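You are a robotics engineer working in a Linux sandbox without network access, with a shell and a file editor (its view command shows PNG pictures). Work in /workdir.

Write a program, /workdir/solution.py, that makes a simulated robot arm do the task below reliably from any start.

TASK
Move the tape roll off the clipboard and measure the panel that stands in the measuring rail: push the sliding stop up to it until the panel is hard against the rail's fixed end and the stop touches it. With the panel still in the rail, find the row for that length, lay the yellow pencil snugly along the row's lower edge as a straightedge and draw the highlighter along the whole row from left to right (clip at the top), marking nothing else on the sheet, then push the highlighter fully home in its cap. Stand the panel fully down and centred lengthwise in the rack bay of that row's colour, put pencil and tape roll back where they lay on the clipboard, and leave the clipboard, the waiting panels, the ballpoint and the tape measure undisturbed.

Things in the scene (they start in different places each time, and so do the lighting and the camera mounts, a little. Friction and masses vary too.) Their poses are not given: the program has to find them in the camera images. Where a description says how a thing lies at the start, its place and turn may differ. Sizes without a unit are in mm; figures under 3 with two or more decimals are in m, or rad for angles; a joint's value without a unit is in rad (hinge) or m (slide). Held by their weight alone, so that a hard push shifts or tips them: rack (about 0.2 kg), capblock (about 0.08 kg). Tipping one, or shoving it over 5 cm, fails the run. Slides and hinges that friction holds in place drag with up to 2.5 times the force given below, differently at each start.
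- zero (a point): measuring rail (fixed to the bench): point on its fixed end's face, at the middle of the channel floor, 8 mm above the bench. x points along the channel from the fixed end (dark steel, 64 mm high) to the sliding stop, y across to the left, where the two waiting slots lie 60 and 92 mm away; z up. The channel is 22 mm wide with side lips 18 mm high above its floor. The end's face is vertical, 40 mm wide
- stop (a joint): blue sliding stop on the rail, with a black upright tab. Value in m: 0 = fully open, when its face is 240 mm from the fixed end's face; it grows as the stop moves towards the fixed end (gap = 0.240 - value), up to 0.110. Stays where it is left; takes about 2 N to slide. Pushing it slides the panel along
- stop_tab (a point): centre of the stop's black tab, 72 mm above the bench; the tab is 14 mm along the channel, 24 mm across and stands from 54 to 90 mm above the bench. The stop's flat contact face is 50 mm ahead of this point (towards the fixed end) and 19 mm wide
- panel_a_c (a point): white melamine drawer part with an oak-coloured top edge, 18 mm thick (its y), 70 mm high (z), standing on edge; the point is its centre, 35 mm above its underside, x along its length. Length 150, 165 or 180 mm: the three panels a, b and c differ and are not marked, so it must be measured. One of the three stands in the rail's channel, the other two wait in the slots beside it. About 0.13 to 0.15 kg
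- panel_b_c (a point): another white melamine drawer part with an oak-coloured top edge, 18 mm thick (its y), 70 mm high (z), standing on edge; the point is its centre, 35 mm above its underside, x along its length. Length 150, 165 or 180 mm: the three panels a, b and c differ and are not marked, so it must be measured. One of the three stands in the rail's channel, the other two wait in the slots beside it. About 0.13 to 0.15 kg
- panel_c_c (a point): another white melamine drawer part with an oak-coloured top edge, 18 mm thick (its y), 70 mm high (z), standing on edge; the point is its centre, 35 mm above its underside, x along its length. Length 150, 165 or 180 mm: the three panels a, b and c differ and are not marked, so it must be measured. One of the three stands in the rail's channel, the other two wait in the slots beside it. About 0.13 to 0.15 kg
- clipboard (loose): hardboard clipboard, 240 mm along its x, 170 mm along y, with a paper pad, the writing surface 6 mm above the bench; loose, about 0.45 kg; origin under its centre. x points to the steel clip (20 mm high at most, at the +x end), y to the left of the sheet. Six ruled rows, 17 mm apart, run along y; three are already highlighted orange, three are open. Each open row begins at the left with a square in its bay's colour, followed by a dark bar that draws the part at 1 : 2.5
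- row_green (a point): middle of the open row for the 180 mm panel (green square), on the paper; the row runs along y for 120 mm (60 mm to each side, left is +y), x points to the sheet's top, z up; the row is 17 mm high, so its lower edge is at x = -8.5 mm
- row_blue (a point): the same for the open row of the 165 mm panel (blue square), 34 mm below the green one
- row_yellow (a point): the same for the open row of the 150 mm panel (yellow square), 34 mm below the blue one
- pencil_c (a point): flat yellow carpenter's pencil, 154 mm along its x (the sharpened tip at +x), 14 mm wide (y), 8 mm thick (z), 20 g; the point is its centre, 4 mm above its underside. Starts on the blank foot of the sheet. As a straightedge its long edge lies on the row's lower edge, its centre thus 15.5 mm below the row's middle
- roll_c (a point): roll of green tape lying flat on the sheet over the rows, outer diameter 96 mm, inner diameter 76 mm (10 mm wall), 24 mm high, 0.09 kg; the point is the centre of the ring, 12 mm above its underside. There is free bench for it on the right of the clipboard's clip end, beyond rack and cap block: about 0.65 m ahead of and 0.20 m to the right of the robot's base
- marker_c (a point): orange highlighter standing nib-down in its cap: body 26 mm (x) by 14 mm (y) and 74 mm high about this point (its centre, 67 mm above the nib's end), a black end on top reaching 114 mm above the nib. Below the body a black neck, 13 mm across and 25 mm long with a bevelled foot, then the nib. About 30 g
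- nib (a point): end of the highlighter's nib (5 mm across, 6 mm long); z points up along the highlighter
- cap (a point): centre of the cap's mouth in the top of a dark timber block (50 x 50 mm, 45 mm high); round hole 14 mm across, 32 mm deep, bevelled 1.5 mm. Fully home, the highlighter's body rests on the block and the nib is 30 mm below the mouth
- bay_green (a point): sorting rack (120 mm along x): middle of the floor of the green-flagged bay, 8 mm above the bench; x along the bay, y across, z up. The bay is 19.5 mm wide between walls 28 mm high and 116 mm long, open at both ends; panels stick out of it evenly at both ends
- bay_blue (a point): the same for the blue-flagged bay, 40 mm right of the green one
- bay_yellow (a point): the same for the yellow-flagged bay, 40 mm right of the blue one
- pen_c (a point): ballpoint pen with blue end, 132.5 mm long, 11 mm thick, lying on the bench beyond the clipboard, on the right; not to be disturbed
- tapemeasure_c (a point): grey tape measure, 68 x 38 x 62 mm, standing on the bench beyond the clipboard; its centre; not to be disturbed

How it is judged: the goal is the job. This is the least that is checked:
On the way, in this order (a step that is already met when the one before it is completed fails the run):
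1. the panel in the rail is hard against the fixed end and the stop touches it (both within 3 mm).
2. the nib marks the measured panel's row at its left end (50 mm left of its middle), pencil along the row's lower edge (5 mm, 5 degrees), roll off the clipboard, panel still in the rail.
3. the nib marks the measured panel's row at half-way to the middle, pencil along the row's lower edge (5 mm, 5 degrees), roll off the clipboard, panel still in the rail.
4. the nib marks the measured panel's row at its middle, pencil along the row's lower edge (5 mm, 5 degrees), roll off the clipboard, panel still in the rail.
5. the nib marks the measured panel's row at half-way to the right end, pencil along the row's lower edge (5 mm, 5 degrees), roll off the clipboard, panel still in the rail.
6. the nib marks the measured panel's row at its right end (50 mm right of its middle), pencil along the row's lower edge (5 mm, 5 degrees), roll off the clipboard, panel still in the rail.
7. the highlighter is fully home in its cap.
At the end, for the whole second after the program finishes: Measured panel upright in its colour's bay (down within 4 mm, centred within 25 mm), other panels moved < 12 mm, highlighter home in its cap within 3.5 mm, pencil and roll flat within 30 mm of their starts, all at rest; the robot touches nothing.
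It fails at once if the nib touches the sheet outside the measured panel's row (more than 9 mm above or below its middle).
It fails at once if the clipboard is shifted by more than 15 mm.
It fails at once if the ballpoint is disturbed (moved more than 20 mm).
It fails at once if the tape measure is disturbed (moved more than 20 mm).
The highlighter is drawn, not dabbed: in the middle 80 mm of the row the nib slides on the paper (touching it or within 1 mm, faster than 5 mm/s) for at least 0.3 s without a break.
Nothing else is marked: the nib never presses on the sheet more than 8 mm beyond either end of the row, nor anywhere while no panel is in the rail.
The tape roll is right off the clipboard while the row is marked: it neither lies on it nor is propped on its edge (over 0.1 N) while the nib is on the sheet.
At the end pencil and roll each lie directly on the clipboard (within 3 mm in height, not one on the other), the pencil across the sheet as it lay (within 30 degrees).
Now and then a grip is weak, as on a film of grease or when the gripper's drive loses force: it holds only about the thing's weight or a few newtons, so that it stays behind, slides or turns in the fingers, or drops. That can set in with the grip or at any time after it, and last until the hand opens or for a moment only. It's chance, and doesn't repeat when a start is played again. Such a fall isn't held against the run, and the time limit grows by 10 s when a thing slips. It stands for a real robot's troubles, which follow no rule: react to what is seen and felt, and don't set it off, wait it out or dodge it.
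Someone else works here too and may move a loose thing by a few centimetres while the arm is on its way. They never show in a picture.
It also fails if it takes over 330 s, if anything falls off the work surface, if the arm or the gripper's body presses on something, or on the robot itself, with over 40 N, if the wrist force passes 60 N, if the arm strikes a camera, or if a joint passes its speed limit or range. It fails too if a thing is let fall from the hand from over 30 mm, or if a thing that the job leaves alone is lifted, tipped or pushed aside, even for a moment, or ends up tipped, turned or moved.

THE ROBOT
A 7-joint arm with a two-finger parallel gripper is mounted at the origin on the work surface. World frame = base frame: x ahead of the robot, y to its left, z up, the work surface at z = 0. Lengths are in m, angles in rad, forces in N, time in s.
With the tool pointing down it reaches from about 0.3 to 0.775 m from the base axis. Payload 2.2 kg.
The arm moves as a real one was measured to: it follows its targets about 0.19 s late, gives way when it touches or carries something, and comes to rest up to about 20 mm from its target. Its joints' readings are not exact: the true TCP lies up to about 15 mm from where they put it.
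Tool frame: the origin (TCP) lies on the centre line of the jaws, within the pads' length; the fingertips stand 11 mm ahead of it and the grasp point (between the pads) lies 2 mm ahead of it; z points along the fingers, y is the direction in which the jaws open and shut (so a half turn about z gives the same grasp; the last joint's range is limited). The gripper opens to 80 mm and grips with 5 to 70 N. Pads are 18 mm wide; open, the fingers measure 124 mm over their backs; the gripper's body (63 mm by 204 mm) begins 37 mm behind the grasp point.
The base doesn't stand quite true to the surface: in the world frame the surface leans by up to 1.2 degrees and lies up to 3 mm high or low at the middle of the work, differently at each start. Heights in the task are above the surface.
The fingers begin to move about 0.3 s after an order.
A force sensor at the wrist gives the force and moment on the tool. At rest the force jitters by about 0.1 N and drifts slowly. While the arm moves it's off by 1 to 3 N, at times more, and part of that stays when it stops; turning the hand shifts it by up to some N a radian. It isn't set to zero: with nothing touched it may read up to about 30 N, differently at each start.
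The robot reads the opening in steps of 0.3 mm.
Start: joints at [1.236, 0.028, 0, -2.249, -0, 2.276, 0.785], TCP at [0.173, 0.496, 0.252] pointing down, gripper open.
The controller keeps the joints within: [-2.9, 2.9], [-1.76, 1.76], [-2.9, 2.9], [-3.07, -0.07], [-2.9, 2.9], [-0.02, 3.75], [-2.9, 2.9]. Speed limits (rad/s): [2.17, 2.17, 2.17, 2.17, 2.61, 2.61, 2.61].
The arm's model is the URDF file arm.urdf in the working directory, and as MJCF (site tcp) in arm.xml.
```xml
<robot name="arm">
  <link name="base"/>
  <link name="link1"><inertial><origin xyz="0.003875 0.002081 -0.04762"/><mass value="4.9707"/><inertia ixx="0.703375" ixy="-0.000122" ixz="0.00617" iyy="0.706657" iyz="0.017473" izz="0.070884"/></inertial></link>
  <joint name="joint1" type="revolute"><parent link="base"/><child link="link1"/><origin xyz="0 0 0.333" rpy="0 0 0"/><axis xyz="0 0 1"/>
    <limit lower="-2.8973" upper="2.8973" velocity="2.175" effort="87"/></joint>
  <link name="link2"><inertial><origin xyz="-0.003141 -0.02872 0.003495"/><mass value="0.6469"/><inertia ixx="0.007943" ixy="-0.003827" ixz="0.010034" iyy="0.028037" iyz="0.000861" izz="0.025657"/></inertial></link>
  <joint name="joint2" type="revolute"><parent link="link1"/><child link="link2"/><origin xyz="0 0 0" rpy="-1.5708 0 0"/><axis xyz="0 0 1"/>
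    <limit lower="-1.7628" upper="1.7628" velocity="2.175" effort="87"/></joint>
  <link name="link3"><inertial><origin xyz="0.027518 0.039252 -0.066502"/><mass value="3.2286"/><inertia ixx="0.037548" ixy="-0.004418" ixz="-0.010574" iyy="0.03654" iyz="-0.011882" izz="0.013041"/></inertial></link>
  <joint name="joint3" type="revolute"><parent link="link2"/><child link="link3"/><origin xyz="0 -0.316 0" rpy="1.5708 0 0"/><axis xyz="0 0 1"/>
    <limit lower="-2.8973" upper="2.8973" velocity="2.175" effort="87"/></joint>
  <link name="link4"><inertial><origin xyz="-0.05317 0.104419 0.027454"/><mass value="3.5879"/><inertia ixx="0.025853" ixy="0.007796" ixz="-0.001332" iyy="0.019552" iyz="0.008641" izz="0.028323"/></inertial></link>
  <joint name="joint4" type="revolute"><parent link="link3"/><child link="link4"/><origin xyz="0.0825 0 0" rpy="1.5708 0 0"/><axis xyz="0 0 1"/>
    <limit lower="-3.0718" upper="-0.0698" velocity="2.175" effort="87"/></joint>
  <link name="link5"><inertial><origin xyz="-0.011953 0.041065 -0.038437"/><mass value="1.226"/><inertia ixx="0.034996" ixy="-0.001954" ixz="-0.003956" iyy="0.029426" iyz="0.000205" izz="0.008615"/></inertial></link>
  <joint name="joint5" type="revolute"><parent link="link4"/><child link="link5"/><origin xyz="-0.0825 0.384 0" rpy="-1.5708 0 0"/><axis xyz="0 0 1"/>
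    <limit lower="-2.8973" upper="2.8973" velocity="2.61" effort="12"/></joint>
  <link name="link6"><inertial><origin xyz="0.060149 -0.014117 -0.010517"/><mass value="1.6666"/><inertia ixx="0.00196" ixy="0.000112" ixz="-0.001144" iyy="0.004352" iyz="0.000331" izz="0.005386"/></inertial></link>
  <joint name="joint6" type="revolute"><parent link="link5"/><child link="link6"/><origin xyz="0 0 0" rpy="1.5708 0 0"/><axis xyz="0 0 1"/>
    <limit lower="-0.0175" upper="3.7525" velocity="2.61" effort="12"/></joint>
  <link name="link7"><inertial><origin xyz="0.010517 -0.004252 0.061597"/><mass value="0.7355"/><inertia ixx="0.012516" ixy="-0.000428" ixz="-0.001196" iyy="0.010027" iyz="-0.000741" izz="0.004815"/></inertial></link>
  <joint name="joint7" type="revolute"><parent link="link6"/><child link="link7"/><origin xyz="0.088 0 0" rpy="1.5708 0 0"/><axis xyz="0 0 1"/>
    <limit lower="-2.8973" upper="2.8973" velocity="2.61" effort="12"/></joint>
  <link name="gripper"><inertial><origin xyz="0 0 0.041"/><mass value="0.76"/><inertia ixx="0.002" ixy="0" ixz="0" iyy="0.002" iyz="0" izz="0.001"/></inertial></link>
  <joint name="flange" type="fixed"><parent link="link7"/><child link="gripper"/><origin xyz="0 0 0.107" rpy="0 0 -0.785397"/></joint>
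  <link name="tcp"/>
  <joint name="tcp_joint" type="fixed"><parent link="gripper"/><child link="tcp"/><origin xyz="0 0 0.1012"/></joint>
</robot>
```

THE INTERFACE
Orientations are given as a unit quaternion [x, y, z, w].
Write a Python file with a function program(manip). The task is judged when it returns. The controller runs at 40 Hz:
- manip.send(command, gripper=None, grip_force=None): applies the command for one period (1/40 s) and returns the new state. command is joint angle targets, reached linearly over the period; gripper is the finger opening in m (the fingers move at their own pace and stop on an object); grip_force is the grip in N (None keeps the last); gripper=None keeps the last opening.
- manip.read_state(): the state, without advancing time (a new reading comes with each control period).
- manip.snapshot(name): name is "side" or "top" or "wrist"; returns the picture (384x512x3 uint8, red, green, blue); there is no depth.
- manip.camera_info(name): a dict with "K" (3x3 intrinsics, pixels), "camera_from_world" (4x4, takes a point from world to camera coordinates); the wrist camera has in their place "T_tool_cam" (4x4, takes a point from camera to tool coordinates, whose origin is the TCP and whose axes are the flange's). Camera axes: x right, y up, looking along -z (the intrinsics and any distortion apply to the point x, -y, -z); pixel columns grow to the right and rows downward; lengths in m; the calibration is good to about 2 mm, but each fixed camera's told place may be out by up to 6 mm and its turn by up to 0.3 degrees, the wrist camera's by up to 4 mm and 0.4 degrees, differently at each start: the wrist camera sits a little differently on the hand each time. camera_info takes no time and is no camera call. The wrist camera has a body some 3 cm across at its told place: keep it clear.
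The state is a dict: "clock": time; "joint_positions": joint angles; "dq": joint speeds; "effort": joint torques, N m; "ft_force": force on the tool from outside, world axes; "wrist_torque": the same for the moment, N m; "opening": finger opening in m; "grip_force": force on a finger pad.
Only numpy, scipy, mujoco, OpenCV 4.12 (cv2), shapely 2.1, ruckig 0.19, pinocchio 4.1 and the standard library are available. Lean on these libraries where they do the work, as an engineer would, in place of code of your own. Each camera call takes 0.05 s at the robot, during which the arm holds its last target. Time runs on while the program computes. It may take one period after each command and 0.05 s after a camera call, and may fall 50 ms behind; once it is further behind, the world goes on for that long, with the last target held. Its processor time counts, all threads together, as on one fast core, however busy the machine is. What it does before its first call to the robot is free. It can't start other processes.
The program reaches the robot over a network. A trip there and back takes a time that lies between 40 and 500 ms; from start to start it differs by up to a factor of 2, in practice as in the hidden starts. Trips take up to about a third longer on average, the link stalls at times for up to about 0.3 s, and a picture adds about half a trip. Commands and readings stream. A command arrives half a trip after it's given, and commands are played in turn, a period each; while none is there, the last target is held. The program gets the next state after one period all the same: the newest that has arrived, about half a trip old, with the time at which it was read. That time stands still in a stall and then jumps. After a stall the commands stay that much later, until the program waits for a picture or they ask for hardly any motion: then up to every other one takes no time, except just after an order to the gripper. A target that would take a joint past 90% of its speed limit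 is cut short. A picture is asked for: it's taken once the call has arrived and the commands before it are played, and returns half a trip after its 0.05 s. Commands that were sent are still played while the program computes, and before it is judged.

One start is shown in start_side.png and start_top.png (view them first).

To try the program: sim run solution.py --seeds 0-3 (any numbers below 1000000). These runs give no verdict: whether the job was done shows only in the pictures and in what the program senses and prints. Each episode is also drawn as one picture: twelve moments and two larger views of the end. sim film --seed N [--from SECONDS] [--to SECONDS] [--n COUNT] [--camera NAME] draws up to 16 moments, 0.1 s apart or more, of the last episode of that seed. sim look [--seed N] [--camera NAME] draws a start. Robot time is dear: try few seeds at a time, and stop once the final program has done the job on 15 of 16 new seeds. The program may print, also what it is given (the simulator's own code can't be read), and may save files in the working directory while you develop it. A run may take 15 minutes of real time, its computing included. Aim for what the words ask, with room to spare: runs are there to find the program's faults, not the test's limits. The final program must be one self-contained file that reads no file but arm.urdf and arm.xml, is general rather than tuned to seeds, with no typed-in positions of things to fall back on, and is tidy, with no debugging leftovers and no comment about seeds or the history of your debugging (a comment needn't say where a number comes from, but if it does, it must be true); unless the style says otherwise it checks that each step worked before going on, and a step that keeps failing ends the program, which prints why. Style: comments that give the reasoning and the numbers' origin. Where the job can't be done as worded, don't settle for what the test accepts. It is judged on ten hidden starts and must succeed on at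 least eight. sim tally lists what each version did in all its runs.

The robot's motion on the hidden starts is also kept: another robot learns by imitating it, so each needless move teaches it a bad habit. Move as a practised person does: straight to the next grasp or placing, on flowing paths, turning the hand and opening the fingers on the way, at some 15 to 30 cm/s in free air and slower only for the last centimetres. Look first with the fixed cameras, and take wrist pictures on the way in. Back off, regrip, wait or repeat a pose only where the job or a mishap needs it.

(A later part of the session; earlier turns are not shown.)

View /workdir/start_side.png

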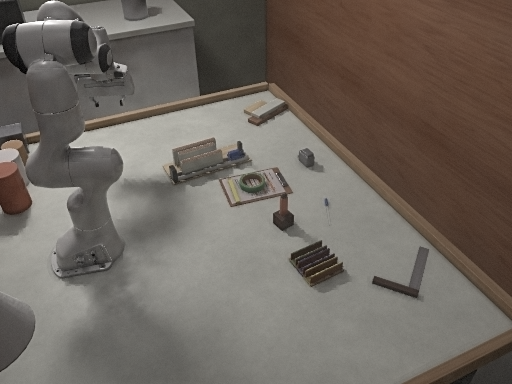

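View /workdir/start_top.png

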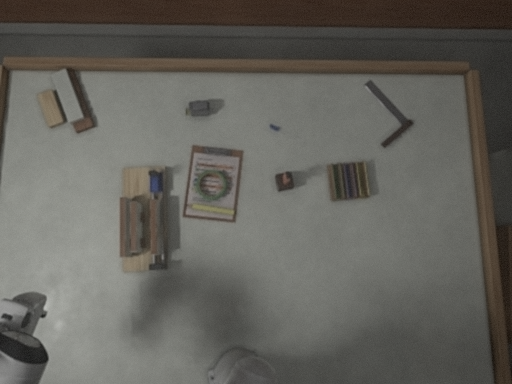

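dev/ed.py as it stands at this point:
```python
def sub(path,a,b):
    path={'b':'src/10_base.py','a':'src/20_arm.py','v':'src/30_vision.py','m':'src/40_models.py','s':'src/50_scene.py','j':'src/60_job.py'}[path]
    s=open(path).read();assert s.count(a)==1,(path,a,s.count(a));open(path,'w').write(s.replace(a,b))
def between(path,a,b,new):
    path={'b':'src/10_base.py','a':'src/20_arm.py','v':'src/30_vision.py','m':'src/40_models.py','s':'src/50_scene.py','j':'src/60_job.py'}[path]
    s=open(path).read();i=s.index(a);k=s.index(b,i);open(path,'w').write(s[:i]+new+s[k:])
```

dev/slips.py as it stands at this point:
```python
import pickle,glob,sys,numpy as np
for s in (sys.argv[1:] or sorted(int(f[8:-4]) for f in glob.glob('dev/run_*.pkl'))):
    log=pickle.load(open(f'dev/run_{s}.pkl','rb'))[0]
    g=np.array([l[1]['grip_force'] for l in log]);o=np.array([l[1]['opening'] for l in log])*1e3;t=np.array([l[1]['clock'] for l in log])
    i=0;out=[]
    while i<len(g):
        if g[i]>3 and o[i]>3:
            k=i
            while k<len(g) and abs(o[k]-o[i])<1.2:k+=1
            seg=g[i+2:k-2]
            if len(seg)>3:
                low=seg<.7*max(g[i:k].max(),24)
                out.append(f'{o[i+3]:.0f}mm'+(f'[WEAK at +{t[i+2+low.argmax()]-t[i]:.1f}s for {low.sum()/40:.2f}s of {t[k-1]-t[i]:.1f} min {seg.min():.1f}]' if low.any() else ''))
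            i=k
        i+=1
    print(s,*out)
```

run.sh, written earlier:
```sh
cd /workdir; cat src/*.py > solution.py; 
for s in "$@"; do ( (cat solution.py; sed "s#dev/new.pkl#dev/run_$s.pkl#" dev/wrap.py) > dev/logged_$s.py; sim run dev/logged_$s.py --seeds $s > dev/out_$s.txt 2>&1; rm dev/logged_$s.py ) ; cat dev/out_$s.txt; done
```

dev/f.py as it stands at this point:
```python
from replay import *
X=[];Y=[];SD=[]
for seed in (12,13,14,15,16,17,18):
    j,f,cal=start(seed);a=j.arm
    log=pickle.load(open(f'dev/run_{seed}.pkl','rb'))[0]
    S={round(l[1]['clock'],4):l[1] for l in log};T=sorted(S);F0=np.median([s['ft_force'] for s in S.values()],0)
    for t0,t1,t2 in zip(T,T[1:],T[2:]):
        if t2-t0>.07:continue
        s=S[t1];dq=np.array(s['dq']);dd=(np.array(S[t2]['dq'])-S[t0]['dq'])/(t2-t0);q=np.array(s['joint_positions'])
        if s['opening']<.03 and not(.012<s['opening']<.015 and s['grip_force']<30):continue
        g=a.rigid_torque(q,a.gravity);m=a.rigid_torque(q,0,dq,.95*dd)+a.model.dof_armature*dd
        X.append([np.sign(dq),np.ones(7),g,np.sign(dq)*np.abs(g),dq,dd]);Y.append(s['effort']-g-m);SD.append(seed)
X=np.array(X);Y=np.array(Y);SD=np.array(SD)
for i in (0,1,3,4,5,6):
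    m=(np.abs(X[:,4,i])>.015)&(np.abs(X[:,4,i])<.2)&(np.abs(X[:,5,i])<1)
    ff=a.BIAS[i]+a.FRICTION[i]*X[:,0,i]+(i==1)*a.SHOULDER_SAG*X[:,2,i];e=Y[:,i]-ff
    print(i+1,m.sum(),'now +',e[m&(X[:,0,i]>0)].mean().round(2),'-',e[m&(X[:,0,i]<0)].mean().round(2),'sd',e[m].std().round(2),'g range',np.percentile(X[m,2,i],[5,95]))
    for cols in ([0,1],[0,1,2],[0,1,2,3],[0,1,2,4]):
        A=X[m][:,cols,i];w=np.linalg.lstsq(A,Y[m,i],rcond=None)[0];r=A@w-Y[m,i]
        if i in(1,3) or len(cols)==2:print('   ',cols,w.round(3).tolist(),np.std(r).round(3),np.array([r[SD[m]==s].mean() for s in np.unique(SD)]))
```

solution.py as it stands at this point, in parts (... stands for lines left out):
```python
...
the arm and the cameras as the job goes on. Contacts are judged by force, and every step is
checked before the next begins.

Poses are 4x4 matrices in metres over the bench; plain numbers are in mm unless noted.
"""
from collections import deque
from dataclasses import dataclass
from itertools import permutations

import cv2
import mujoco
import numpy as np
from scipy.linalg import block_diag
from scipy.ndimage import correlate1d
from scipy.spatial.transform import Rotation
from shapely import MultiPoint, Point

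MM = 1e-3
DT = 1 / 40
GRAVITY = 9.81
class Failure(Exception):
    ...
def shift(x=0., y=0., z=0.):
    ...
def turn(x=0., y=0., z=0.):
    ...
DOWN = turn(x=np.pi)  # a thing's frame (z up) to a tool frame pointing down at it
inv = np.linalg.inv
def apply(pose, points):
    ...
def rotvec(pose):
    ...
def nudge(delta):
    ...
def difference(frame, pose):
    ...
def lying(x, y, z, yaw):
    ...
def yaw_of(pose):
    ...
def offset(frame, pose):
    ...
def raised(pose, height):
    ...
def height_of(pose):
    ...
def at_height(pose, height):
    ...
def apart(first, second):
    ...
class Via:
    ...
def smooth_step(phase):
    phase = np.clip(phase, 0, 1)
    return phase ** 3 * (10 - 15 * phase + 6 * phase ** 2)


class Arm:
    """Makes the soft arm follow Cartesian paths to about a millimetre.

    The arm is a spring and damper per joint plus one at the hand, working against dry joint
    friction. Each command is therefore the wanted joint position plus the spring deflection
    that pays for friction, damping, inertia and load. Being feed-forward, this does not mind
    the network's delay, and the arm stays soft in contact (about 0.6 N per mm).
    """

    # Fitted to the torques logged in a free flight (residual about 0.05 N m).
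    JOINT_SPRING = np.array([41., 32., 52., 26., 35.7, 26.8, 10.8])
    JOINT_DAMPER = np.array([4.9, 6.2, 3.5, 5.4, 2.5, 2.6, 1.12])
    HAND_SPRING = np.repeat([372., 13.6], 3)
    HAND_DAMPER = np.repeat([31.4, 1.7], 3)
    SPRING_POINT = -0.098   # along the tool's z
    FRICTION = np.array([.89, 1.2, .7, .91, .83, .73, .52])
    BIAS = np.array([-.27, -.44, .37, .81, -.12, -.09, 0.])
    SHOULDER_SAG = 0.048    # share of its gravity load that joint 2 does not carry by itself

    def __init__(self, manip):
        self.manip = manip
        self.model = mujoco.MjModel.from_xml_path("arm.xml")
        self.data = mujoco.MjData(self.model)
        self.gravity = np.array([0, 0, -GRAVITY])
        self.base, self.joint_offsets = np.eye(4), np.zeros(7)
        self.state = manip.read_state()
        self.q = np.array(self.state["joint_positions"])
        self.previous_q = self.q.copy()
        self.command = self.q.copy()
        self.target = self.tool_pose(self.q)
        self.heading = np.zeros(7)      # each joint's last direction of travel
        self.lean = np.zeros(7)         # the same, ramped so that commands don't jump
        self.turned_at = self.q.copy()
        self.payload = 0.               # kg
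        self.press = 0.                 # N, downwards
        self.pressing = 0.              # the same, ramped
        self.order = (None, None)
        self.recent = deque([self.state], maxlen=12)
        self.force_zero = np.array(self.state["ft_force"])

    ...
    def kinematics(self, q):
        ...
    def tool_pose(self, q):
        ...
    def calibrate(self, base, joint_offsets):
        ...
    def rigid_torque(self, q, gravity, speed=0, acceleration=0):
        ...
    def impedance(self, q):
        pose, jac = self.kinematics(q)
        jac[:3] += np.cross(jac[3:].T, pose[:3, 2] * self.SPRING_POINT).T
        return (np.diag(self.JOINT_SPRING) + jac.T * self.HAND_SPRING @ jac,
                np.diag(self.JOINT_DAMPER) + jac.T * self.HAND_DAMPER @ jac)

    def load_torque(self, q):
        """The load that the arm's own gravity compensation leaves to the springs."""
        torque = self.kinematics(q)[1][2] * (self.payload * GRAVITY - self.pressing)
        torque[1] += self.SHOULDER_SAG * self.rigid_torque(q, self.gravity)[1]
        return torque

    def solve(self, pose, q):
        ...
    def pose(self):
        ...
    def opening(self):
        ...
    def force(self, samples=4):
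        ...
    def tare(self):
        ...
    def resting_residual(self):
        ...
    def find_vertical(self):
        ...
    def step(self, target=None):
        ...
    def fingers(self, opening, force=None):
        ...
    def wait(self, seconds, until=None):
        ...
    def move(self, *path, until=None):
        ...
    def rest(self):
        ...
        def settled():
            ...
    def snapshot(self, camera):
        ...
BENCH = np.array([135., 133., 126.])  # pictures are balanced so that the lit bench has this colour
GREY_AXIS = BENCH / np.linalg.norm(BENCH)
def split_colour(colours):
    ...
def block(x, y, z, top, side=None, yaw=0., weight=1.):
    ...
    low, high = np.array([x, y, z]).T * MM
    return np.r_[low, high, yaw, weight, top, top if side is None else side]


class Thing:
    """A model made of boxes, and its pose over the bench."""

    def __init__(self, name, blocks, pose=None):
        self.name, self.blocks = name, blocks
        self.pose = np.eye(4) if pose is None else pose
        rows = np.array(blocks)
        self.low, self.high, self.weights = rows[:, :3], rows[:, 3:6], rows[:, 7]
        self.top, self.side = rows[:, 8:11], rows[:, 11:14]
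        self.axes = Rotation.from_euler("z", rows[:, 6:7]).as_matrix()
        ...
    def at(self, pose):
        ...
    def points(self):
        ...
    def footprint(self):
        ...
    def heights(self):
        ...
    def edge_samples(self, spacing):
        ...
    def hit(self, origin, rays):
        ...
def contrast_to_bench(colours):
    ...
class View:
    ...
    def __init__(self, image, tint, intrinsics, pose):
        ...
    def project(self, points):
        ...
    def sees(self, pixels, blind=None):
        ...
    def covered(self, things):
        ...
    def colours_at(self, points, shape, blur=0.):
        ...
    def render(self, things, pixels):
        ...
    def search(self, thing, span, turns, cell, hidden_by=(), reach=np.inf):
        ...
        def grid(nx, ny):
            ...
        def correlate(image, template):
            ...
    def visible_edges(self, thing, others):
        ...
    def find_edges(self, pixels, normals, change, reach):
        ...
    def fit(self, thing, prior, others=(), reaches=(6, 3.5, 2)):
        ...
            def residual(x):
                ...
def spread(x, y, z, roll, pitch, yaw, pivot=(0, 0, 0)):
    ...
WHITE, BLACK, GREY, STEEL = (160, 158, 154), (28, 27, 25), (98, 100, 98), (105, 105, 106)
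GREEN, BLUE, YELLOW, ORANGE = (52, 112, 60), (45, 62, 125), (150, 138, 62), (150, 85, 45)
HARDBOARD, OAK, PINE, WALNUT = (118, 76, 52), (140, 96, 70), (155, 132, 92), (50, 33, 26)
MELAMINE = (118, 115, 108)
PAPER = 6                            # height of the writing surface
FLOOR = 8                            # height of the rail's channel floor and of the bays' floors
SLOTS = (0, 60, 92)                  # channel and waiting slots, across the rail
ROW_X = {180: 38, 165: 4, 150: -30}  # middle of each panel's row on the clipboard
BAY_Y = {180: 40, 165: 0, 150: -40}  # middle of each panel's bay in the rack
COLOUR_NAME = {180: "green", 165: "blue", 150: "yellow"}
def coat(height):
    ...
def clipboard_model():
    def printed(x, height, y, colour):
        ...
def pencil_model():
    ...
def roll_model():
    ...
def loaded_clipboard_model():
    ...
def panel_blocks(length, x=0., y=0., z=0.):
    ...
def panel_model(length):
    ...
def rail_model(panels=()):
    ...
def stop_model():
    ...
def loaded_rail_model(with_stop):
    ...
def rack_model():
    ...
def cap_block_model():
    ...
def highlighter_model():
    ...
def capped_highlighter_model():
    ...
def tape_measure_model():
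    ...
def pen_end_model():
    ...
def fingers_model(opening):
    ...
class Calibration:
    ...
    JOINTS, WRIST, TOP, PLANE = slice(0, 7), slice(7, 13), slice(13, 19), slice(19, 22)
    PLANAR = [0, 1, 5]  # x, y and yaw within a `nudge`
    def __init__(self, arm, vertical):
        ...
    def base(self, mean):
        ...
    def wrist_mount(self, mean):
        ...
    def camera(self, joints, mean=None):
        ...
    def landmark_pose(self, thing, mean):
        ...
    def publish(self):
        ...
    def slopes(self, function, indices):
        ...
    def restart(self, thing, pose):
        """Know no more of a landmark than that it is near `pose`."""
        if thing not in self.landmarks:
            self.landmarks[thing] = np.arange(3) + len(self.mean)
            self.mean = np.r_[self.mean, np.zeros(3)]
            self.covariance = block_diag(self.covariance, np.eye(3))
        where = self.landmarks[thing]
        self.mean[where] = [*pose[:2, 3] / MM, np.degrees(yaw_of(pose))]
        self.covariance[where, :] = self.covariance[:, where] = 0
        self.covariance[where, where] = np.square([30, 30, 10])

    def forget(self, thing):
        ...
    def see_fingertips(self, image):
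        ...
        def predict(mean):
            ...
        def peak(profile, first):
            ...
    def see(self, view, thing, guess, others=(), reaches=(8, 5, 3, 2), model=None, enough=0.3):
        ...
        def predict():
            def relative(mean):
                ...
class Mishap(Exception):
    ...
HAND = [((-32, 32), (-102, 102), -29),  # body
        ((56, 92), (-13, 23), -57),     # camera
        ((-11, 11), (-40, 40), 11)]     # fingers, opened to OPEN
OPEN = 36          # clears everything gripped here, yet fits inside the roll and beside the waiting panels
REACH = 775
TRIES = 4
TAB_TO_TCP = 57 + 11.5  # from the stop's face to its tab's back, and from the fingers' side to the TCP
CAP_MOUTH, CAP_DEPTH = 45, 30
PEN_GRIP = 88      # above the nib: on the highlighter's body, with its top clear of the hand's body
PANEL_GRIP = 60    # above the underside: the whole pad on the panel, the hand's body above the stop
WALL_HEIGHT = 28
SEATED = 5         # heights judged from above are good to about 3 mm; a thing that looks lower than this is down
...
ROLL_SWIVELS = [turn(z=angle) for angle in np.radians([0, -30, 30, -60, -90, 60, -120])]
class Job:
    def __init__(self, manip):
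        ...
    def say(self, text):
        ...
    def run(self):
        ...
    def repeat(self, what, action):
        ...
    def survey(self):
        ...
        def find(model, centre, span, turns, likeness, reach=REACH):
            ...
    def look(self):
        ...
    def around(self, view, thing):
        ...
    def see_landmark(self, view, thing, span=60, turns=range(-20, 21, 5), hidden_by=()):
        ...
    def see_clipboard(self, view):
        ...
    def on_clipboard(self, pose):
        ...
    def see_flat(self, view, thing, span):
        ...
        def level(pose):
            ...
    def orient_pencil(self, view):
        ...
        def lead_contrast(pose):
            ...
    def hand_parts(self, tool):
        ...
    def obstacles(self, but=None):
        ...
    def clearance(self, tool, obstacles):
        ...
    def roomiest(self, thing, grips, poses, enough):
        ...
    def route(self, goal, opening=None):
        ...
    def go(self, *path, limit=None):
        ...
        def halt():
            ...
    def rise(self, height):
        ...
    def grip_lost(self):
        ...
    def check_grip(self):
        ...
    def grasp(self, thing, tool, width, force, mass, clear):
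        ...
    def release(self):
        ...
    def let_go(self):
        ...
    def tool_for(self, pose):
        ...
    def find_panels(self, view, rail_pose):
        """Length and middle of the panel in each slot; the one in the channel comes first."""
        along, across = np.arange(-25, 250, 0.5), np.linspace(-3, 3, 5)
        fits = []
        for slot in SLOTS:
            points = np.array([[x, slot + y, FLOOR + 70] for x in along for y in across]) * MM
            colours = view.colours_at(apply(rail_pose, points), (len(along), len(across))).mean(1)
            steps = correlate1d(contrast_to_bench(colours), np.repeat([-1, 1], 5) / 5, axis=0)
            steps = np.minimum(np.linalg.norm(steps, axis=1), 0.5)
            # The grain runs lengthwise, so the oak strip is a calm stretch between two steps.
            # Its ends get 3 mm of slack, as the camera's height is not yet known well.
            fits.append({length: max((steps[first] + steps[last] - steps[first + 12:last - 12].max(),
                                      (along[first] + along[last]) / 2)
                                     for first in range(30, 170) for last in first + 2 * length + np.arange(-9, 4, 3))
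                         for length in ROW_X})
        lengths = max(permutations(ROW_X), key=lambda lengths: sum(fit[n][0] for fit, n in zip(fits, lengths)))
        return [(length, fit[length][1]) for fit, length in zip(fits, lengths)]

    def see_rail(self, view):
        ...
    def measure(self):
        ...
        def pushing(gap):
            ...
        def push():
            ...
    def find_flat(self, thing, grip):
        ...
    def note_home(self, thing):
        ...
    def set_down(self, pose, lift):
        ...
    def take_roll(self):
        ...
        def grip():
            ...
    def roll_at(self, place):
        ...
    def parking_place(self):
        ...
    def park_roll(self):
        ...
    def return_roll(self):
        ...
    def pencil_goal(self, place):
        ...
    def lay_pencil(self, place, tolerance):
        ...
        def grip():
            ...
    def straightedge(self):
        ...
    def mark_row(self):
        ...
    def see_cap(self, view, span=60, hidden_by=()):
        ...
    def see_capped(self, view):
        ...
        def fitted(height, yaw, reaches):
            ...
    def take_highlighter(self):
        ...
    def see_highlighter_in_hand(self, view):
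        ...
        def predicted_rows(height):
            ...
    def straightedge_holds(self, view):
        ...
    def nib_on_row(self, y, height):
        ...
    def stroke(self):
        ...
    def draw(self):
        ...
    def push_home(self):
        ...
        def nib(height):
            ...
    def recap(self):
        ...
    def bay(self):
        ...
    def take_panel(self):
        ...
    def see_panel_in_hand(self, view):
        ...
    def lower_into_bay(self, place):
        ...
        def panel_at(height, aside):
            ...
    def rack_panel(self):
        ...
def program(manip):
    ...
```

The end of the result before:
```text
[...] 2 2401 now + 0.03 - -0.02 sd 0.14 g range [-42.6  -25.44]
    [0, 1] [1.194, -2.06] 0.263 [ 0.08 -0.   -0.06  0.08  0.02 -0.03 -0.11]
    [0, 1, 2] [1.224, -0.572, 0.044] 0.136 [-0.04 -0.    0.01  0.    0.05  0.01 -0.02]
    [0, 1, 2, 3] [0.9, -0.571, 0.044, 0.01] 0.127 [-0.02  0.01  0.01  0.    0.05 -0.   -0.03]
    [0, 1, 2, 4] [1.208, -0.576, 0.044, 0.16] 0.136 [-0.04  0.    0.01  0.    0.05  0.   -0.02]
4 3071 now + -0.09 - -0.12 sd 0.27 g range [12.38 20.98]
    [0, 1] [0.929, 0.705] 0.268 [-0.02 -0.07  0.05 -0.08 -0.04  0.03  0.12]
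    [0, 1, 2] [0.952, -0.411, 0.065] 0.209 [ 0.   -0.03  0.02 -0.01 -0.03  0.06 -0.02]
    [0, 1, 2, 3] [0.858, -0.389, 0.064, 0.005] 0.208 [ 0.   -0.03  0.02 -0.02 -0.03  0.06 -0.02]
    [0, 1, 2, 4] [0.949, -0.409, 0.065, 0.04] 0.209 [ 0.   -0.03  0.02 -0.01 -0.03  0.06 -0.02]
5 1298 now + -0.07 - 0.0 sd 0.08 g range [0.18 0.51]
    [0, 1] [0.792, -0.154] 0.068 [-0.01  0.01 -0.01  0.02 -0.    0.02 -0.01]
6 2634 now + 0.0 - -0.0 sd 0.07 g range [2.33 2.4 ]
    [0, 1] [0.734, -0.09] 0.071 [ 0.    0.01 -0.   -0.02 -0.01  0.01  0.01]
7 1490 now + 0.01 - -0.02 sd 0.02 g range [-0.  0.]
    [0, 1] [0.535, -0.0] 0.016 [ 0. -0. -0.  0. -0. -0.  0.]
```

```bash
cd /workdir && sed -i 's/np.sign(dq)\*np.abs(g),dq,dd\]/q,dq,dd,q**2,q*0+g[1]]/; s/for cols in .*/for cols in ([0,1],[0,1,2],[0,1,3],[0,1,2,3],[0,1,2,3,6],[0,1,2,7]):/' dev/f.py; cat >> dev/f.py <<'E'
i=3;m=(np.abs(X[:,4,i])>.015)&(np.abs(X[:,4,i])<.2)&(np.abs(X[:,5,i])<1);r=Y[:,i]-.95*X[:,0,i]
for q in np.arange(-2.8,-1,.08):
    k=m&(X[:,3,i]>q)&(X[:,3,i]<q+.08)
    if k.sum()>5:print(round(q,2),k.sum(),r[k].mean().round(2),r[k].std().round(2),X[k,2,i].mean().round(1))
E
python3 dev/f.py | sed -n '3,16p;23,$p'
```

```text
2 2401 now + 0.03 - -0.02 sd 0.14 g range [-42.6  -25.44]
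    [0, 1] [1.194, -2.06] 0.263 [ 0.08 -0.   -0.06  0.08  0.02 -0.03 -0.11]
    [0, 1, 2] [1.224, -0.572, 0.044] 0.136 [-0.04 -0.    0.01  0.    0.05  0.01 -0.02]
    [0, 1, 3] [1.234, -1.799, -0.984] 0.19 [ 0.01  0.   -0.02  0.03  0.05  0.   -0.06]
    [0, 1, 2, 3] [1.215, -0.158, 0.06, 0.504] 0.129 [-0.04 -0.    0.02 -0.    0.05  0.   -0.01]
    [0, 1, 2, 3, 6] [1.215, -0.154, 0.061, 0.666, -0.276] 0.129 [-0.04  0.    0.02 -0.01  0.05  0.   -0.01]
    [0, 1, 2, 7] [1.224, -0.572, 0.022, 0.022] 0.136 [-0.04 -0.    0.01  0.    0.05  0.01 -0.02]
4 3071 now + -0.09 - -0.12 sd 0.27 g range [12.38 20.98]
    [0, 1] [0.929, 0.705] 0.268 [-0.02 -0.07  0.05 -0.08 -0.04  0.03  0.12]
    [0, 1, 2] [0.952, -0.411, 0.065] 0.209 [ 0.   -0.03  0.02 -0.01 -0.03  0.06 -0.02]
    [0, 1, 3] [0.926, 1.765, 0.469] 0.245 [ 0.02 -0.05  0.02 -0.01 -0.04  0.03  0.03]
    [0, 1, 2, 3] [0.951, -0.281, 0.063, 0.041] 0.209 [ 0.01 -0.03  0.02 -0.01 -0.03  0.06 -0.02]
    [0, 1, 2, 3, 6] [0.953, 2.505, 0.066, 2.693, 0.612] 0.205 [-0.01 -0.03  0.02 -0.02 -0.04  0.06  0.  ]
    [0, 1, 2, 7] [0.952, -0.424, 0.065, -0.0] 0.209 [ 0.01 -0.03  0.02 -0.01 -0.03  0.06 -0.02]
-2.72 31 0.63 0.11 14.8
-2.64 170 0.48 0.24 13.2
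-2.56 390 0.63 0.2 15.8
-2.48 461 0.59 0.21 15.4
-2.4 228 0.7 0.18 17.4
-2.32 486 0.75 0.17 18.0
-2.24 438 0.75 0.18 18.0
-2.16 213 0.68 0.16 16.7
-2.08 161 0.72 0.19 19.4
-2.0 235 0.76 0.25 18.4
-1.92 80 0.92 0.25 19.9
-1.84 77 0.88 0.43 19.8
-1.76 67 0.95 0.66 20.4
-1.68 18 1.01 0.65 21.9
-1.52 15 1.89 0.29 22.6
```

```bash
cd /workdir && cat > dev/p.py <<'E'
from ed import *
between('a','    # Fitted to the torques','    JOINT_SPRING','    # Fitted to logged joint torques (residuals 0.02 to 0.2 N m).\n')
between('a','    FRICTION =','\n    def __init__','''    FRICTION = np.array([.91, 1.22, .7, .95, .8, .73, .53])
    BIAS = np.array([-.24, -.57, .37, -.41, -.15, -.09, 0.])
    SAG = np.array([0, .044, 0, .065, 0, 0, 0])  # share of its gravity load that a joint leaves to its spring
''')
sub('a','''        torque = self.kinematics(q)[1][2] * (self.payload * GRAVITY - self.pressing)
        torque[1] += self.SHOULDER_SAG * self.rigid_torque(q, self.gravity)[1]
        return torque
''','''        lift = self.payload * GRAVITY - self.pressing
        return self.kinematics(q)[1][2] * lift + self.SAG * self.rigid_torque(q, self.gravity)
''')
E
python3 dev/p.py; bash dev/run.sh 19 20 21 22 | grep -v "drawn\|^1 run"; python3 dev/slips.py 19 20 21 22
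```

```text
seed 19: ran (74.95 s, 2.18 s of it while the program computed)
  peaks (forces smoothed over 0.04 s; joint_speed as a share of its limit): {'wrist_N': 13.2, 'joint_speed': 0.63}
  printed:
      9.5 s  stop home with 12 N at 150.2 mm: 150 mm panel, yellow
     24.3 s  pencil lies -0.2 mm across, -0.0 mm along, -0.1 degrees from its place
     36.5 s  stroke pressed with 2.6 to 3.8 N, ending +1.7 mm short
     43.0 s  highlighter home, seen -0.1 mm up
     57.6 s  panel in the yellow bay, -0.3 mm from its middle, -1.6 mm up
     65.6 s  pencil lies -0.0 mm across, -0.1 mm along, +0.0 degrees from its place
     73.3 s  tape roll back, 1.7 mm from its place
     73.3 s  done
    cal [0.12, 0.4, 0.3, 0.15, 1.31, -1.17, -2.66, 2.25, -0.02, -1.87, 0.0, 0.05, -0.29, 1.63, 0.49, -0.77]
seed 20: ran (79.45 s, 2.12 s of it while the program computed)
  peaks (forces smoothed over 0.04 s; joint_speed as a share of its limit): {'wrist_N': 13.54, 'joint_speed': 0.65}; upsets: ['rack was moved 26 mm at 15.2 s']
  printed:
      9.2 s  stop home with 13 N at 165.7 mm: 165 mm panel, blue
     23.2 s  pencil lies +0.2 mm across, +0.2 mm along, -0.2 degrees from its place
     29.4 s  drawing: the highlighter slipped out of the fingers
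     40.9 s  stroke pressed with 1.3 to 1.9 N, ending +0.4 mm short
     47.1 s  highlighter home, seen +0.8 mm up
     62.8 s  panel in the blue bay, -2.3 mm from its middle, -2.0 mm up
     70.6 s  pencil lies -0.4 mm across, -0.6 mm along, -0.1 degrees from its place
     77.8 s  tape roll back, 2.0 mm from its place
     77.8 s  done
    cal [-0.02, 0.26, 0.42, 0.02, 0.97, -0.82, -2.39, 0.33, 1.58, -0.27, 0.38, 0.04, 0.09, 2.72, -0.79, -0.82]
seed 21: ran (71.55 s, 1.87 s of it while the program computed)
  peaks (forces smoothed over 0.04 s; joint_speed as a share of its limit): {'wrist_N': 12.95, 'joint_speed': 0.65}
  printed:
      9.1 s  stop home with 12 N at 164.7 mm: 165 mm panel, blue
     23.0 s  pencil lies -0.2 mm across, +0.1 mm along, +0.0 degrees from its place
     34.6 s  stroke pressed with 2.5 to 2.2 N, ending +0.3 mm short
     40.6 s  highlighter home, seen -0.9 mm up
     55.4 s  panel in the blue bay, -2.0 mm from its middle, -2.2 mm up
     63.2 s  pencil lies -0.3 mm across, +0.3 mm along, -0.1 degrees from its place
     70.0 s  tape roll back, 0.6 mm from its place
     70.0 s  done
    cal [0.11, 0.39, 0.26, 0.12, 1.19, -1.08, -2.56, 0.99, 2.03, -0.45, 0.08, -0.22, -0.07, 2.62, -0.61, 0.92]
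seed 22: ran (71.52 s, 1.97 s of it while the program computed)
  peaks (forces smoothed over 0.04 s; joint_speed as a share of its limit): {'wrist_N': 14.8, 'joint_speed': 0.65}
  printed:
      9.9 s  stop home with 13 N at 151.3 mm: 150 mm panel, yellow
     23.9 s  pencil lies -0.3 mm across, -0.2 mm along, -0.1 degrees from its place
     35.6 s  stroke pressed with 3.2 to 2.3 N, ending +1.0 mm short
     41.5 s  highlighter home, seen -1.6 mm up
     55.4 s  panel in the yellow bay, -1.3 mm from its middle, -2.6 mm up
     62.7 s  pencil lies +0.0 mm across, +0.2 mm along, +0.1 degrees from its place
     70.0 s  tape roll back, 0.6 mm from its place
     70.0 s  done
    cal [0.0, 0.29, 0.16, 0.12, 1.25, -1.22, -2.38, 0.27, -0.04, -3.07, 0.05, -0.09, 0.06, 0.4, -0.46, 0.31]
19 10mm 14mm 14mm[WEAK at +0.2s for 0.15s of 12.4 min 0.9] 18mm 14mm 10mm
20 9mm 14mm 14mm[WEAK at +0.2s for 0.38s of 0.6 min 1.4] 14mm 18mm 14mm 9mm
21 9mm 14mm 14mm 18mm 14mm 9mm
22 9mm 14mm 14mm 18mm 14mm 9mm
```

```bash
cd /workdir && sed -n '330,$p' src/60_job.py; python3 - <<'E'
import re,pickle,numpy as np
s=open('/workdir/solution.py').read()
for n in set(re.findall(r'def (\w+)',s))|set(re.findall(r'\b([A-Z][A-Z_]{2,})\b',s))|{'permutations','Point','block_diag','deque'}:
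    if len(re.findall(r'\b'+n+r'\b',s))<2:print('once:',n)
d=pickle.load(open('/workdir/dev/start_0.pkl','rb'))
for c in('top','side'):print(c,np.linalg.inv(d[c+'_i']['camera_from_world'])[:3,3])
E
```

```text
        """Push the stop up to the panel, and read the length from where it comes to a halt."""
        arm, rail = self.arm, self.rail

        def pushing(gap):
            """The closed fingers on the back of the tab."""
            return rail.pose @ shift(gap + TAB_TO_TCP, 0, 72) @ DOWN

        def push():
            return arm.force() @ rail.pose[:3, 0]

        self.go(*self.route(rail.pose @ shift(228, 30, 325) @ DOWN))  # the whole rail is in view from here
        looks_like = self.see_rail(self.look())
        behind = pushing(offset(rail.pose, self.stop.pose)[0] + 12)
        arm.fingers(0, 40)
        self.go(Via(raised(behind, 60), blend=45), Via(behind, speed=150))
        arm.tare()
        # The arm is soft: aiming 22 mm through the end pushes with some 13 N. That is well above
        # the drag of stop and panel (6 N at most), so a halt can only be the fixed end.
        for through in (22, 32, 42, 52):
            arm.move(Via(pushing(looks_like - through), speed=100), until=lambda: push() > 16)
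            arm.rest()
            if push() > 9:
                break
        force, gap = push(), offset(rail.pose, arm.pose)[0] - TAB_TO_TCP
        self.go(Via(pushing(gap + 5), speed=120))
        self.stop.pose = rail.pose @ shift(gap)
        self.length = min(ROW_X, key=lambda length: abs(length - gap))
        if force <= 9 or abs(gap - self.length) > (7 if self.length == looks_like else 3.5):
            raise Mishap(f"the stop halted at {gap:.0f} mm with {force:.0f} N; the panel looks {looks_like} mm long")
        self.panel = panel_model(self.length).at(rail.pose @ shift(self.length / 2, 0, FLOOR))
        self.things.append(self.panel)
        self.say(f"stop home with {force:.0f} N at {gap:.1f} mm: {self.length} mm panel, {COLOUR_NAME[self.length]}")

    # -- roll and pencil

    def find_flat(self, thing, grip):
        """Hover over pencil or roll and find it; returns the tool pose that grips it."""
        for _ in range(TRIES):
            self.go(*self.route(raised(grip(), 100), OPEN))
            view = self.look()
            if self.on_clipboard(thing.pose):
                self.see_clipboard(view)
            if self.see_flat(view, thing, 60):
                self.note_home(thing)
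                tool = grip()
                if apart(tool, self.arm.target) < 55 and np.linalg.norm(rotvec(inv(tool) @ self.arm.target)) < 0.5:
                    return tool
            else:
                self.go(Via(at_height(self.arm.target, 330)))
                if not self.see_flat(self.look(), thing, 200):
                    raise Failure(f"the {thing.name} is nowhere to be seen")
        raise Failure(f"cannot get a close look at the {thing.name}")

    def note_home(self, thing):
        """The first close look gives a thing's place more exactly than the top camera did."""
        if thing not in self.seen_closely:
            self.seen_closely.add(thing)
            place = inv(self.clipboard.pose) @ thing.pose
            if apart(place, self.homes[thing]) > 20:
                # It has lain in two places now; half-way is near both.
                self.say(f"the {thing.name} has been moved by {apart(place, self.homes[thing]):.0f} mm")
                place[:2, 3] = (place[:2, 3] + self.homes[thing][:2, 3]) / 2
            self.homes[thing] = place

    def set_down(self, pose, lift):
        """Carry the held thing to `pose`, let it down the last `lift` mm gently, and release it."""
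        tool = self.tool_for(pose)
        self.go(*self.route(raised(tool, lift)), Via(raised(tool, -1), speed=45))
        self.release()

    def take_roll(self):
        """Pinch its wall, by preference on the near side; the fingertips stay 11 mm up, above the pencil."""
        def grip():
            self.roll.pose = self.roll_at(self.roll.pose)
            grips = [swivel @ shift(0, side, 22) @ DOWN for side in (43, -43) for swivel in ROLL_SWIVELS]
            return self.roll.pose @ self.roomiest(self.roll, grips, [self.roll.pose], 18)

        self.grasp(self.roll, self.find_flat(self.roll, grip), 10, 40, 0.09, 26)
        self.in_hand = self.in_hand @ turn(z=yaw_of(self.arm.target) - yaw_of(self.roll.pose))  # it is round

    def roll_at(self, place):
        """The roll lying at `place`, its y pointing towards the sheet's foot."""
        return lying(*place[:2, 3] / MM, PAPER * self.on_clipboard(place), yaw_of(self.clipboard.pose) + np.pi / 2)

    def parking_place(self):
        """Bare bench, as near as may be to where the task says there is some."""
        # The roll must still be free to grip once the panel stands in the rack.
        racked = self.panel.at(self.bay())
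        obstacles = [*self.obstacles(), (racked.footprint(), racked.heights()[1])]
        places = [(x, y) for x in range(340, 730, 10) for y in range(-500, 200, 10) if 400 < np.hypot(x, y) < 730]
        for x, y in sorted(places, key=lambda place: np.hypot(place[0] - 650, place[1] + 200)):
            # 48 mm is the roll's radius; the rest is room for errors and for things that get moved.
            if all(Point(x, y).distance(footprint) > 48 + 40 for footprint, _ in obstacles):
                pose = self.roll_at(shift(x, y))
                if self.clearance(self.tool_for(pose), obstacles) > 35:
                    return pose
        raise Failure("there is no free place for the tape roll")

    def park_roll(self):
        self.take_roll()
        self.set_down(self.parking_place(), 20)

    def return_roll(self):
        self.take_roll()
        home = self.roll_at(self.clipboard.pose @ self.homes[self.roll])
        grip = self.roomiest(self.roll, [swivel @ inv(self.in_hand) for swivel in ROLL_SWIVELS], [home], 12)
        self.set_down(home @ grip @ self.in_hand, 20)
        self.rise(100)
        view = self.look()
        self.see_clipboard(view)
        if not self.see_flat(view, self.roll, 40) or apart(self.roll.pose, home) > 10:
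            raise Mishap("it does not lie where it was put")
        self.say(f"tape roll back, {apart(self.roll.pose, home):.1f} mm from its place")

    def pencil_goal(self, place):
        """`place` on the clipboard, with the tip pointing the way that needs the least turning."""
        goal = at_height(self.clipboard.pose @ place, PAPER)
        return goal @ turn(z=np.pi * (goal[:3, 0] @ self.pencil.pose[:3, 0] < 0))

    def lay_pencil(self, place, tolerance):
        """Lay the pencil at `place()` on the clipboard, within `tolerance` mm across and degrees."""
        def grip():
            # As near its middle as leaves the hand's body room; the camera goes on the left.
            goal = self.pencil_goal(place())
            flip = turn(z=np.pi * (yaw_of(goal) < 0))
            grips = [shift(along, 0, 12.5) @ flip @ DOWN for along in (-4, -19, 11, -34, 26)]
            return self.pencil.pose @ self.roomiest(self.pencil, grips, (self.pencil.pose, goal), 10)

        self.grasp(self.pencil, self.find_flat(self.pencil, grip), 14, 25, 0.02, 20)
        self.set_down(self.pencil_goal(place()), 14)
        self.rise(95)
        view = self.look()
        self.see_clipboard(view)
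        if not self.see_flat(view, self.pencil, 30):
            raise Mishap("the pencil is not where it was put")
        along, across, *_, angle = difference(self.pencil_goal(place()), self.pencil.pose)
        report = f"pencil lies {across:+.1f} mm across, {along:+.1f} mm along, {angle:+.1f} degrees from its place"
        if max(abs(across), abs(angle), abs(along) / 4) > tolerance:
            raise Mishap(report)
        self.say(report)

    # -- highlighter

    def straightedge(self):
        """The pencil's place with its long edge on the row's lower edge."""
        return lying(ROW_X[self.length] - 15.5, 0, PAPER, np.pi / 2)

    def mark_row(self):
        self.repeat("laying the straightedge", lambda: self.lay_pencil(self.straightedge, 2.6))
        drawn = self.repeat("drawing", self.draw)
        self.repeat("capping the highlighter", self.recap)
        if not drawn:
            raise Mishap("the straightedge has been moved")

    def see_cap(self, view, span=60, hidden_by=()):
        """Find the cap block. Lighting can move its far outline by a side's height, so fit from several starts."""
        cap, others = self.cap_block, self.around(view, self.cap_block)
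        guess = cap.at(cap.pose)
        view.search(guess, span, range(-42, 43, 6), 2, hidden_by)
        starts = [cap.at(shift(*self.arm.pose[:2, 0] * ahead) @ guess.pose) for ahead in (0, 4, -4, 8, -8, 12)]
        best = max(starts, key=lambda start: view.fit(start, spread(3, 3, 1, 0, 0, 4), others, (6, 3, 2))[0])
        if not self.calibration.see(view, cap, best.pose, others, (3, 2), enough=0.45):
            raise Failure("the wrist camera does not show the cap block")

    def see_capped(self, view):
        """Find the cap block and the highlighter in it; returns how far in mm that is from home."""
        cap, pen, home = self.cap_block, self.highlighter, CAP_MOUTH - CAP_DEPTH
        both = capped_highlighter_model().at(cap.pose)
        view.search(both, 60, [0], 2)
        cap.pose, pen.pose = both.pose, raised(both.pose, home)
        self.see_cap(view, 14, [pen])

        def fitted(height, yaw, reaches):
            guess = pen.at(lying(*cap.pose[:2, 3] / MM, height, yaw))
            share, _ = view.fit(guess, spread(.3, .3, 4, 1, 1, 6, pivot=(0, 0, 20)), [cap], reaches)
            return share, height_of(guess.pose), yaw_of(guess.pose)

        # It may stand turned in its cap, or part of the way out.
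        for height in home + np.arange(0, 31, 8):
            best = max(fitted(height, yaw, (6,)) for yaw in np.radians(range(-75, 91, 15)))
            share, height, yaw = fitted(*best[1:], (5, 3, 2))
            if share > 0.55:
                pen.pose = lying(*cap.pose[:2, 3] / MM, height if height > home + SEATED else home, yaw)
                return height - home
        raise Failure("the highlighter is not in its cap")

    def take_highlighter(self):
        pen = self.highlighter
        for _ in range(TRIES):
            hover = lying(*self.cap_block.pose[:2, 3] / MM, 185, yaw_of(self.clipboard.pose)) @ DOWN
            self.go(*self.route(hover, OPEN))
            self.see_capped(self.look())
            if apart(pen.pose, hover) < 40:
                break
        self.grasp(pen, pen.pose @ shift(z=PEN_GRIP) @ DOWN, 14, 45, 0.03, 48)

    def see_highlighter_in_hand(self, view):
        """The ends of its orange body tell whether it has slid or turned in the fingers; allow for that."""
        pen = self.arm.pose @ self.in_hand
        heights = np.arange(-40, 125, 0.25)
        front = apply(pen, np.array([[12.3, 0, z] for z in heights]) * MM)
        red, green, _ = view.colours_at(front, (1, len(heights)), blur=0.7)[0].T
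        dull = red - green < 0.5 * np.median((red - green)[np.abs(heights - 70) < 10])
        dull[[0, -1]] = True
        rows, last_row = view.project(front)[:, 1], len(view.image) - 1
        foot, top = rows[dull & (heights < 70)][-1], min(rows[dull & (heights > 70)][0], last_row)

        def predicted_rows(height):
            x, z = 12.3, height - PEN_GRIP + slide
            cos, sin = np.cos(swing), np.sin(swing)
            points = np.c_[x * cos + z * sin, 0 * z, z * cos - x * sin + PEN_GRIP]
            return np.minimum(view.project(apply(pen, points * MM))[:, 1], last_row)

        # The top end is often just out of the picture; then the smallest slip that fits is taken.
        slide, swing = np.mgrid[-26:11:0.5, -0.4:0.4:0.004].reshape(2, -1)
        best = np.argmin((predicted_rows(30.5) - foot) ** 2 + ((predicted_rows(106.3) - top) / 4) ** 2
                         + (slide / 5) ** 2 + (swing / 0.04) ** 2)
        if abs(slide[best]) > 3 or abs(swing[best]) > 0.025:  # less is within the camera's errors
            self.say(f"the highlighter has slid {slide[best]:.0f} mm and turned {np.degrees(swing[best]):.0f} degrees")
            self.in_hand = self.in_hand @ shift(z=PEN_GRIP) @ turn(y=swing[best]) @ shift(z=slide[best] - PEN_GRIP)

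    def straightedge_holds(self, view):
        """Whether the pencil still lies along the row. Its ends are hidden, so only its sides are fitted."""
        pencil = self.pencil
        share, _ = view.fit(pencil, spread(0, 3, 0, 0, 0, 2), self.around(view, pencil), (8, 4, 2))
        _, across, *_, angle = difference(self.pencil_goal(self.straightedge()), pencil.pose)
        return share > 0.4 and max(abs(across), abs(angle)) < 3.5

    def nib_on_row(self, y, height):
        """Tool pose with the nib `y` mm left of the row's middle and `height` mm above the paper."""
        # 16 mm from the pencil's middle is the row's middle, with the neck 2.5 mm clear of the pencil.
        pencil = inv(self.clipboard.pose) @ self.pencil.pose
        beside = pencil[0, 3] / MM + (y - pencil[1, 3] / MM) * pencil[0, 0] / pencil[1, 0] + 16
        return self.tool_for(self.clipboard.pose @ shift(max(beside, ROW_X[self.length]), y, PAPER + height))

    def stroke(self):
        """Touch down at the row's left end and draw to its right end; True if the nib stayed on the paper."""
        arm, nib = self.arm, self.nib_on_row
        arm.tare()
        self.go(Via(nib(60, 8), speed=100, blend=4), Via(nib(60, -1), speed=25))
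        arm.press = 1.8  # enough to stay on the paper, too little to drag the clipboard
        for depth in (1, 3, 5, 7, 9):
            if depth > 1:
                self.go(Via(nib(60, -depth), speed=25))
            arm.rest()
            if (first_force := arm.force(6)[2]) > 0.9:
                break
        else:
            raise Failure("the nib does not reach the paper")
        touch_down = height_of(arm.pose)
        self.go(Via(nib(-61.5, -depth), speed=90))  # the nib's drag costs the last 1 to 2 mm
        arm.rest()
        last_force, arm.press = arm.force(6)[2], 0
        short = offset(self.clipboard.pose, arm.pose @ self.in_hand)[1] + 60
        self.say(f"stroke pressed with {first_force:.1f} to {last_force:.1f} N, ending {short:+.1f} mm short")
        if (sunk := touch_down - height_of(arm.pose)) > 1.5:
            self.say(f"the highlighter was pushed {sunk:.0f} mm up in the fingers")
            self.in_hand = self.in_hand @ shift(z=sunk)
            return last_force > 1 and short < 5
        return last_force > 0.2 and short < 5

    def draw(self):
        """Mark the row; False if the straightedge is out of place."""
        self.take_highlighter()
        for _ in range(TRIES):
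            self.go(*self.route(self.nib_on_row(60, 32)))
            view = self.look()
            self.see_highlighter_in_hand(view)
            self.see_clipboard(view)
            if not self.straightedge_holds(view):
                return False
            if self.stroke():
                return True
        raise Failure("the nib does not stay on the paper")

    def push_home(self):
        """Lower the held highlighter into its cap and press it down on the block."""
        arm, aim = self.arm, np.zeros(2)

        def nib(height):
            mouth = self.cap_block.pose[:2, 3] / MM + aim
            return self.tool_for(lying(*mouth, CAP_MOUTH + height, yaw_of(self.clipboard.pose)))

        for _ in range(TRIES):
            self.go(*self.route(nib(25)))
            view = self.look()
            self.see_highlighter_in_hand(view)
            self.see_cap(view, hidden_by=[self.held])
            arm.tare()
            self.go(Via(nib(5), speed=90, blend=3), Via(nib(0.5 - CAP_DEPTH), speed=45), limit=3.5)
            arm.press = 5
            arm.rest()
            arm.press = 0
            if offset(nib(0), arm.pose)[2] > CAP_DEPTH - 5:
                return
            self.say("the highlighter caught on the cap's rim")
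            sideways = arm.force()[:2]  # the bevel pushes it towards the hole
            aim += 1.5 * sideways / np.linalg.norm(sideways)
        raise Failure("the highlighter does not go into its cap")

    def recap(self):
        if not self.held:
            self.take_highlighter()
        self.push_home()
        self.release()
        self.rise(80)
        proud = self.see_capped(self.look())
        if proud > SEATED:
            raise Mishap(f"it stands {proud:.0f} mm proud")
        self.say(f"highlighter home, seen {proud:+.1f} mm up")

    # -- panel

    def bay(self):
        return self.rack.pose @ shift(0, BAY_Y[self.length], FLOOR)

    def take_panel(self):
        """By its top edge; off centre if the hand's body would otherwise meet the highlighter at the rack."""
        panel = self.panel
        # After a slip it can be taken again if it dropped back into the rail or the bay.
        panel.pose = min(self.rail.pose @ shift(self.length / 2, 0, FLOOR), self.bay(),
                         key=lambda pose: apart(pose, panel.pose))
        grips = [shift(along, 0, PANEL_GRIP) @ DOWN for along in (0, 15, -15, 30, -30, 45, -45, 58, -58)]
        grip = self.roomiest(panel, grips, [self.bay()], 15)
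        self.go(*self.route(raised(panel.pose @ grip, 125), OPEN))
        if not self.see_landmark(self.look(), panel, (2, 12), range(-3, 4)):
            raise Failure("the panel does not stand where it can be gripped")
        self.grasp(panel, panel.pose @ grip, 18, 60, 0.14, 30)

    def see_panel_in_hand(self, view):
        """The width of its oak strip tells whether it has slid or turned in the fingers; allow for that."""
        panel, others = self.panel, self.around(view, self.panel)
        expected, pinch = panel.pose, offset(panel.pose, self.arm.pose)
        share, _ = view.fit(panel, spread(2, .5, 4, .05, 5, .3, pivot=pinch), others, (16, 8, 5, 3, 2))
        slip = difference(expected, panel.pose) * [1, 0, 1, 0, 1, 0]
        if share > 0.5 and (abs(slip[2]) > 3 or abs(slip[4]) > 2):  # less is within the camera's errors
            self.say(f"the panel has slid {slip[2]:.0f} mm and turned {slip[4]:.0f} degrees")
            self.in_hand = self.in_hand @ nudge(slip)

    def lower_into_bay(self, place):
        """The bay leaves 0.75 mm a side. If the panel lands on a wall, feel for the gap to either side."""
        arm = self.arm

        def panel_at(height, aside):
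            return self.tool_for(place @ shift(0, aside, height))

        arm.tare()
        self.go(Via(panel_at(WALL_HEIGHT + 5, 0), speed=70))
        asides = np.array([0, 1, -1, 2, -2, 3, -3.])
        for attempt in range(len(asides)):
            if attempt:
                self.go(Via(panel_at(WALL_HEIGHT + 3, asides[attempt]), speed=80))
                arm.rest()
            self.go(Via(panel_at(-2, asides[attempt]), speed=40), limit=3)
            arm.rest()
            height = offset(place, arm.pose @ self.in_hand)[2]
            if height < WALL_HEIGHT - 8:
                if height > 1.5:  # in, but rubbing on a wall
                    self.go(Via(panel_at(-4, asides[attempt]), speed=40))
                return
            self.say("the panel caught on the bay's wall")
            if attempt == 0:  # the wall's rounded edge pushes the panel towards the gap
                asides *= np.copysign(1, arm.force() @ place[:3, 1])
        raise Failure("the panel does not go into its bay")

    def rack_panel(self):
        panel = self.panel
        self.take_panel()
        self.go(*self.route(self.tool_for(raised(self.bay(), WALL_HEIGHT + 27))))
        view = self.look()
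        self.see_panel_in_hand(view)
        if not self.see_landmark(view, self.rack):
            raise Failure("the wrist camera does not show the rack")
        # If the rack has been moved up to the highlighter, the panel gives way along the bay.
        grips = [shift(along) @ inv(self.in_hand) for along in (0, 7, -7, 14, -14)]
        place = self.bay() @ self.roomiest(panel, grips, [self.bay()], 5) @ self.in_hand
        self.lower_into_bay(place)
        self.release()
        self.rise(125)
        view = self.look()
        panel.pose = place
        share, _ = view.fit(panel, spread(5, 1, 5, .2, 1, .5), self.around(view, panel), (8, 5, 3, 2))
        along, _, up = offset(self.bay(), panel.pose)
        if share < 0.5 or up > SEATED:
            raise Mishap("the panel does not stand down in its bay")
        self.say(f"panel in the {COLOUR_NAME[self.length]} bay, {along:+.1f} mm from its middle, {up:+.1f} mm up")


def program(manip):
    job = Job(manip)
    try:
        job.run()
    except Failure as failure:
        job.say(f"giving up: {failure}")
    else:
        job.say("done")
once: program
once: TCP
once: TM_CCORR
top [ 0.3493842  -0.05225904  1.20164092]
side [ 0.03458443 -1.15667601  1.04149916]
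```

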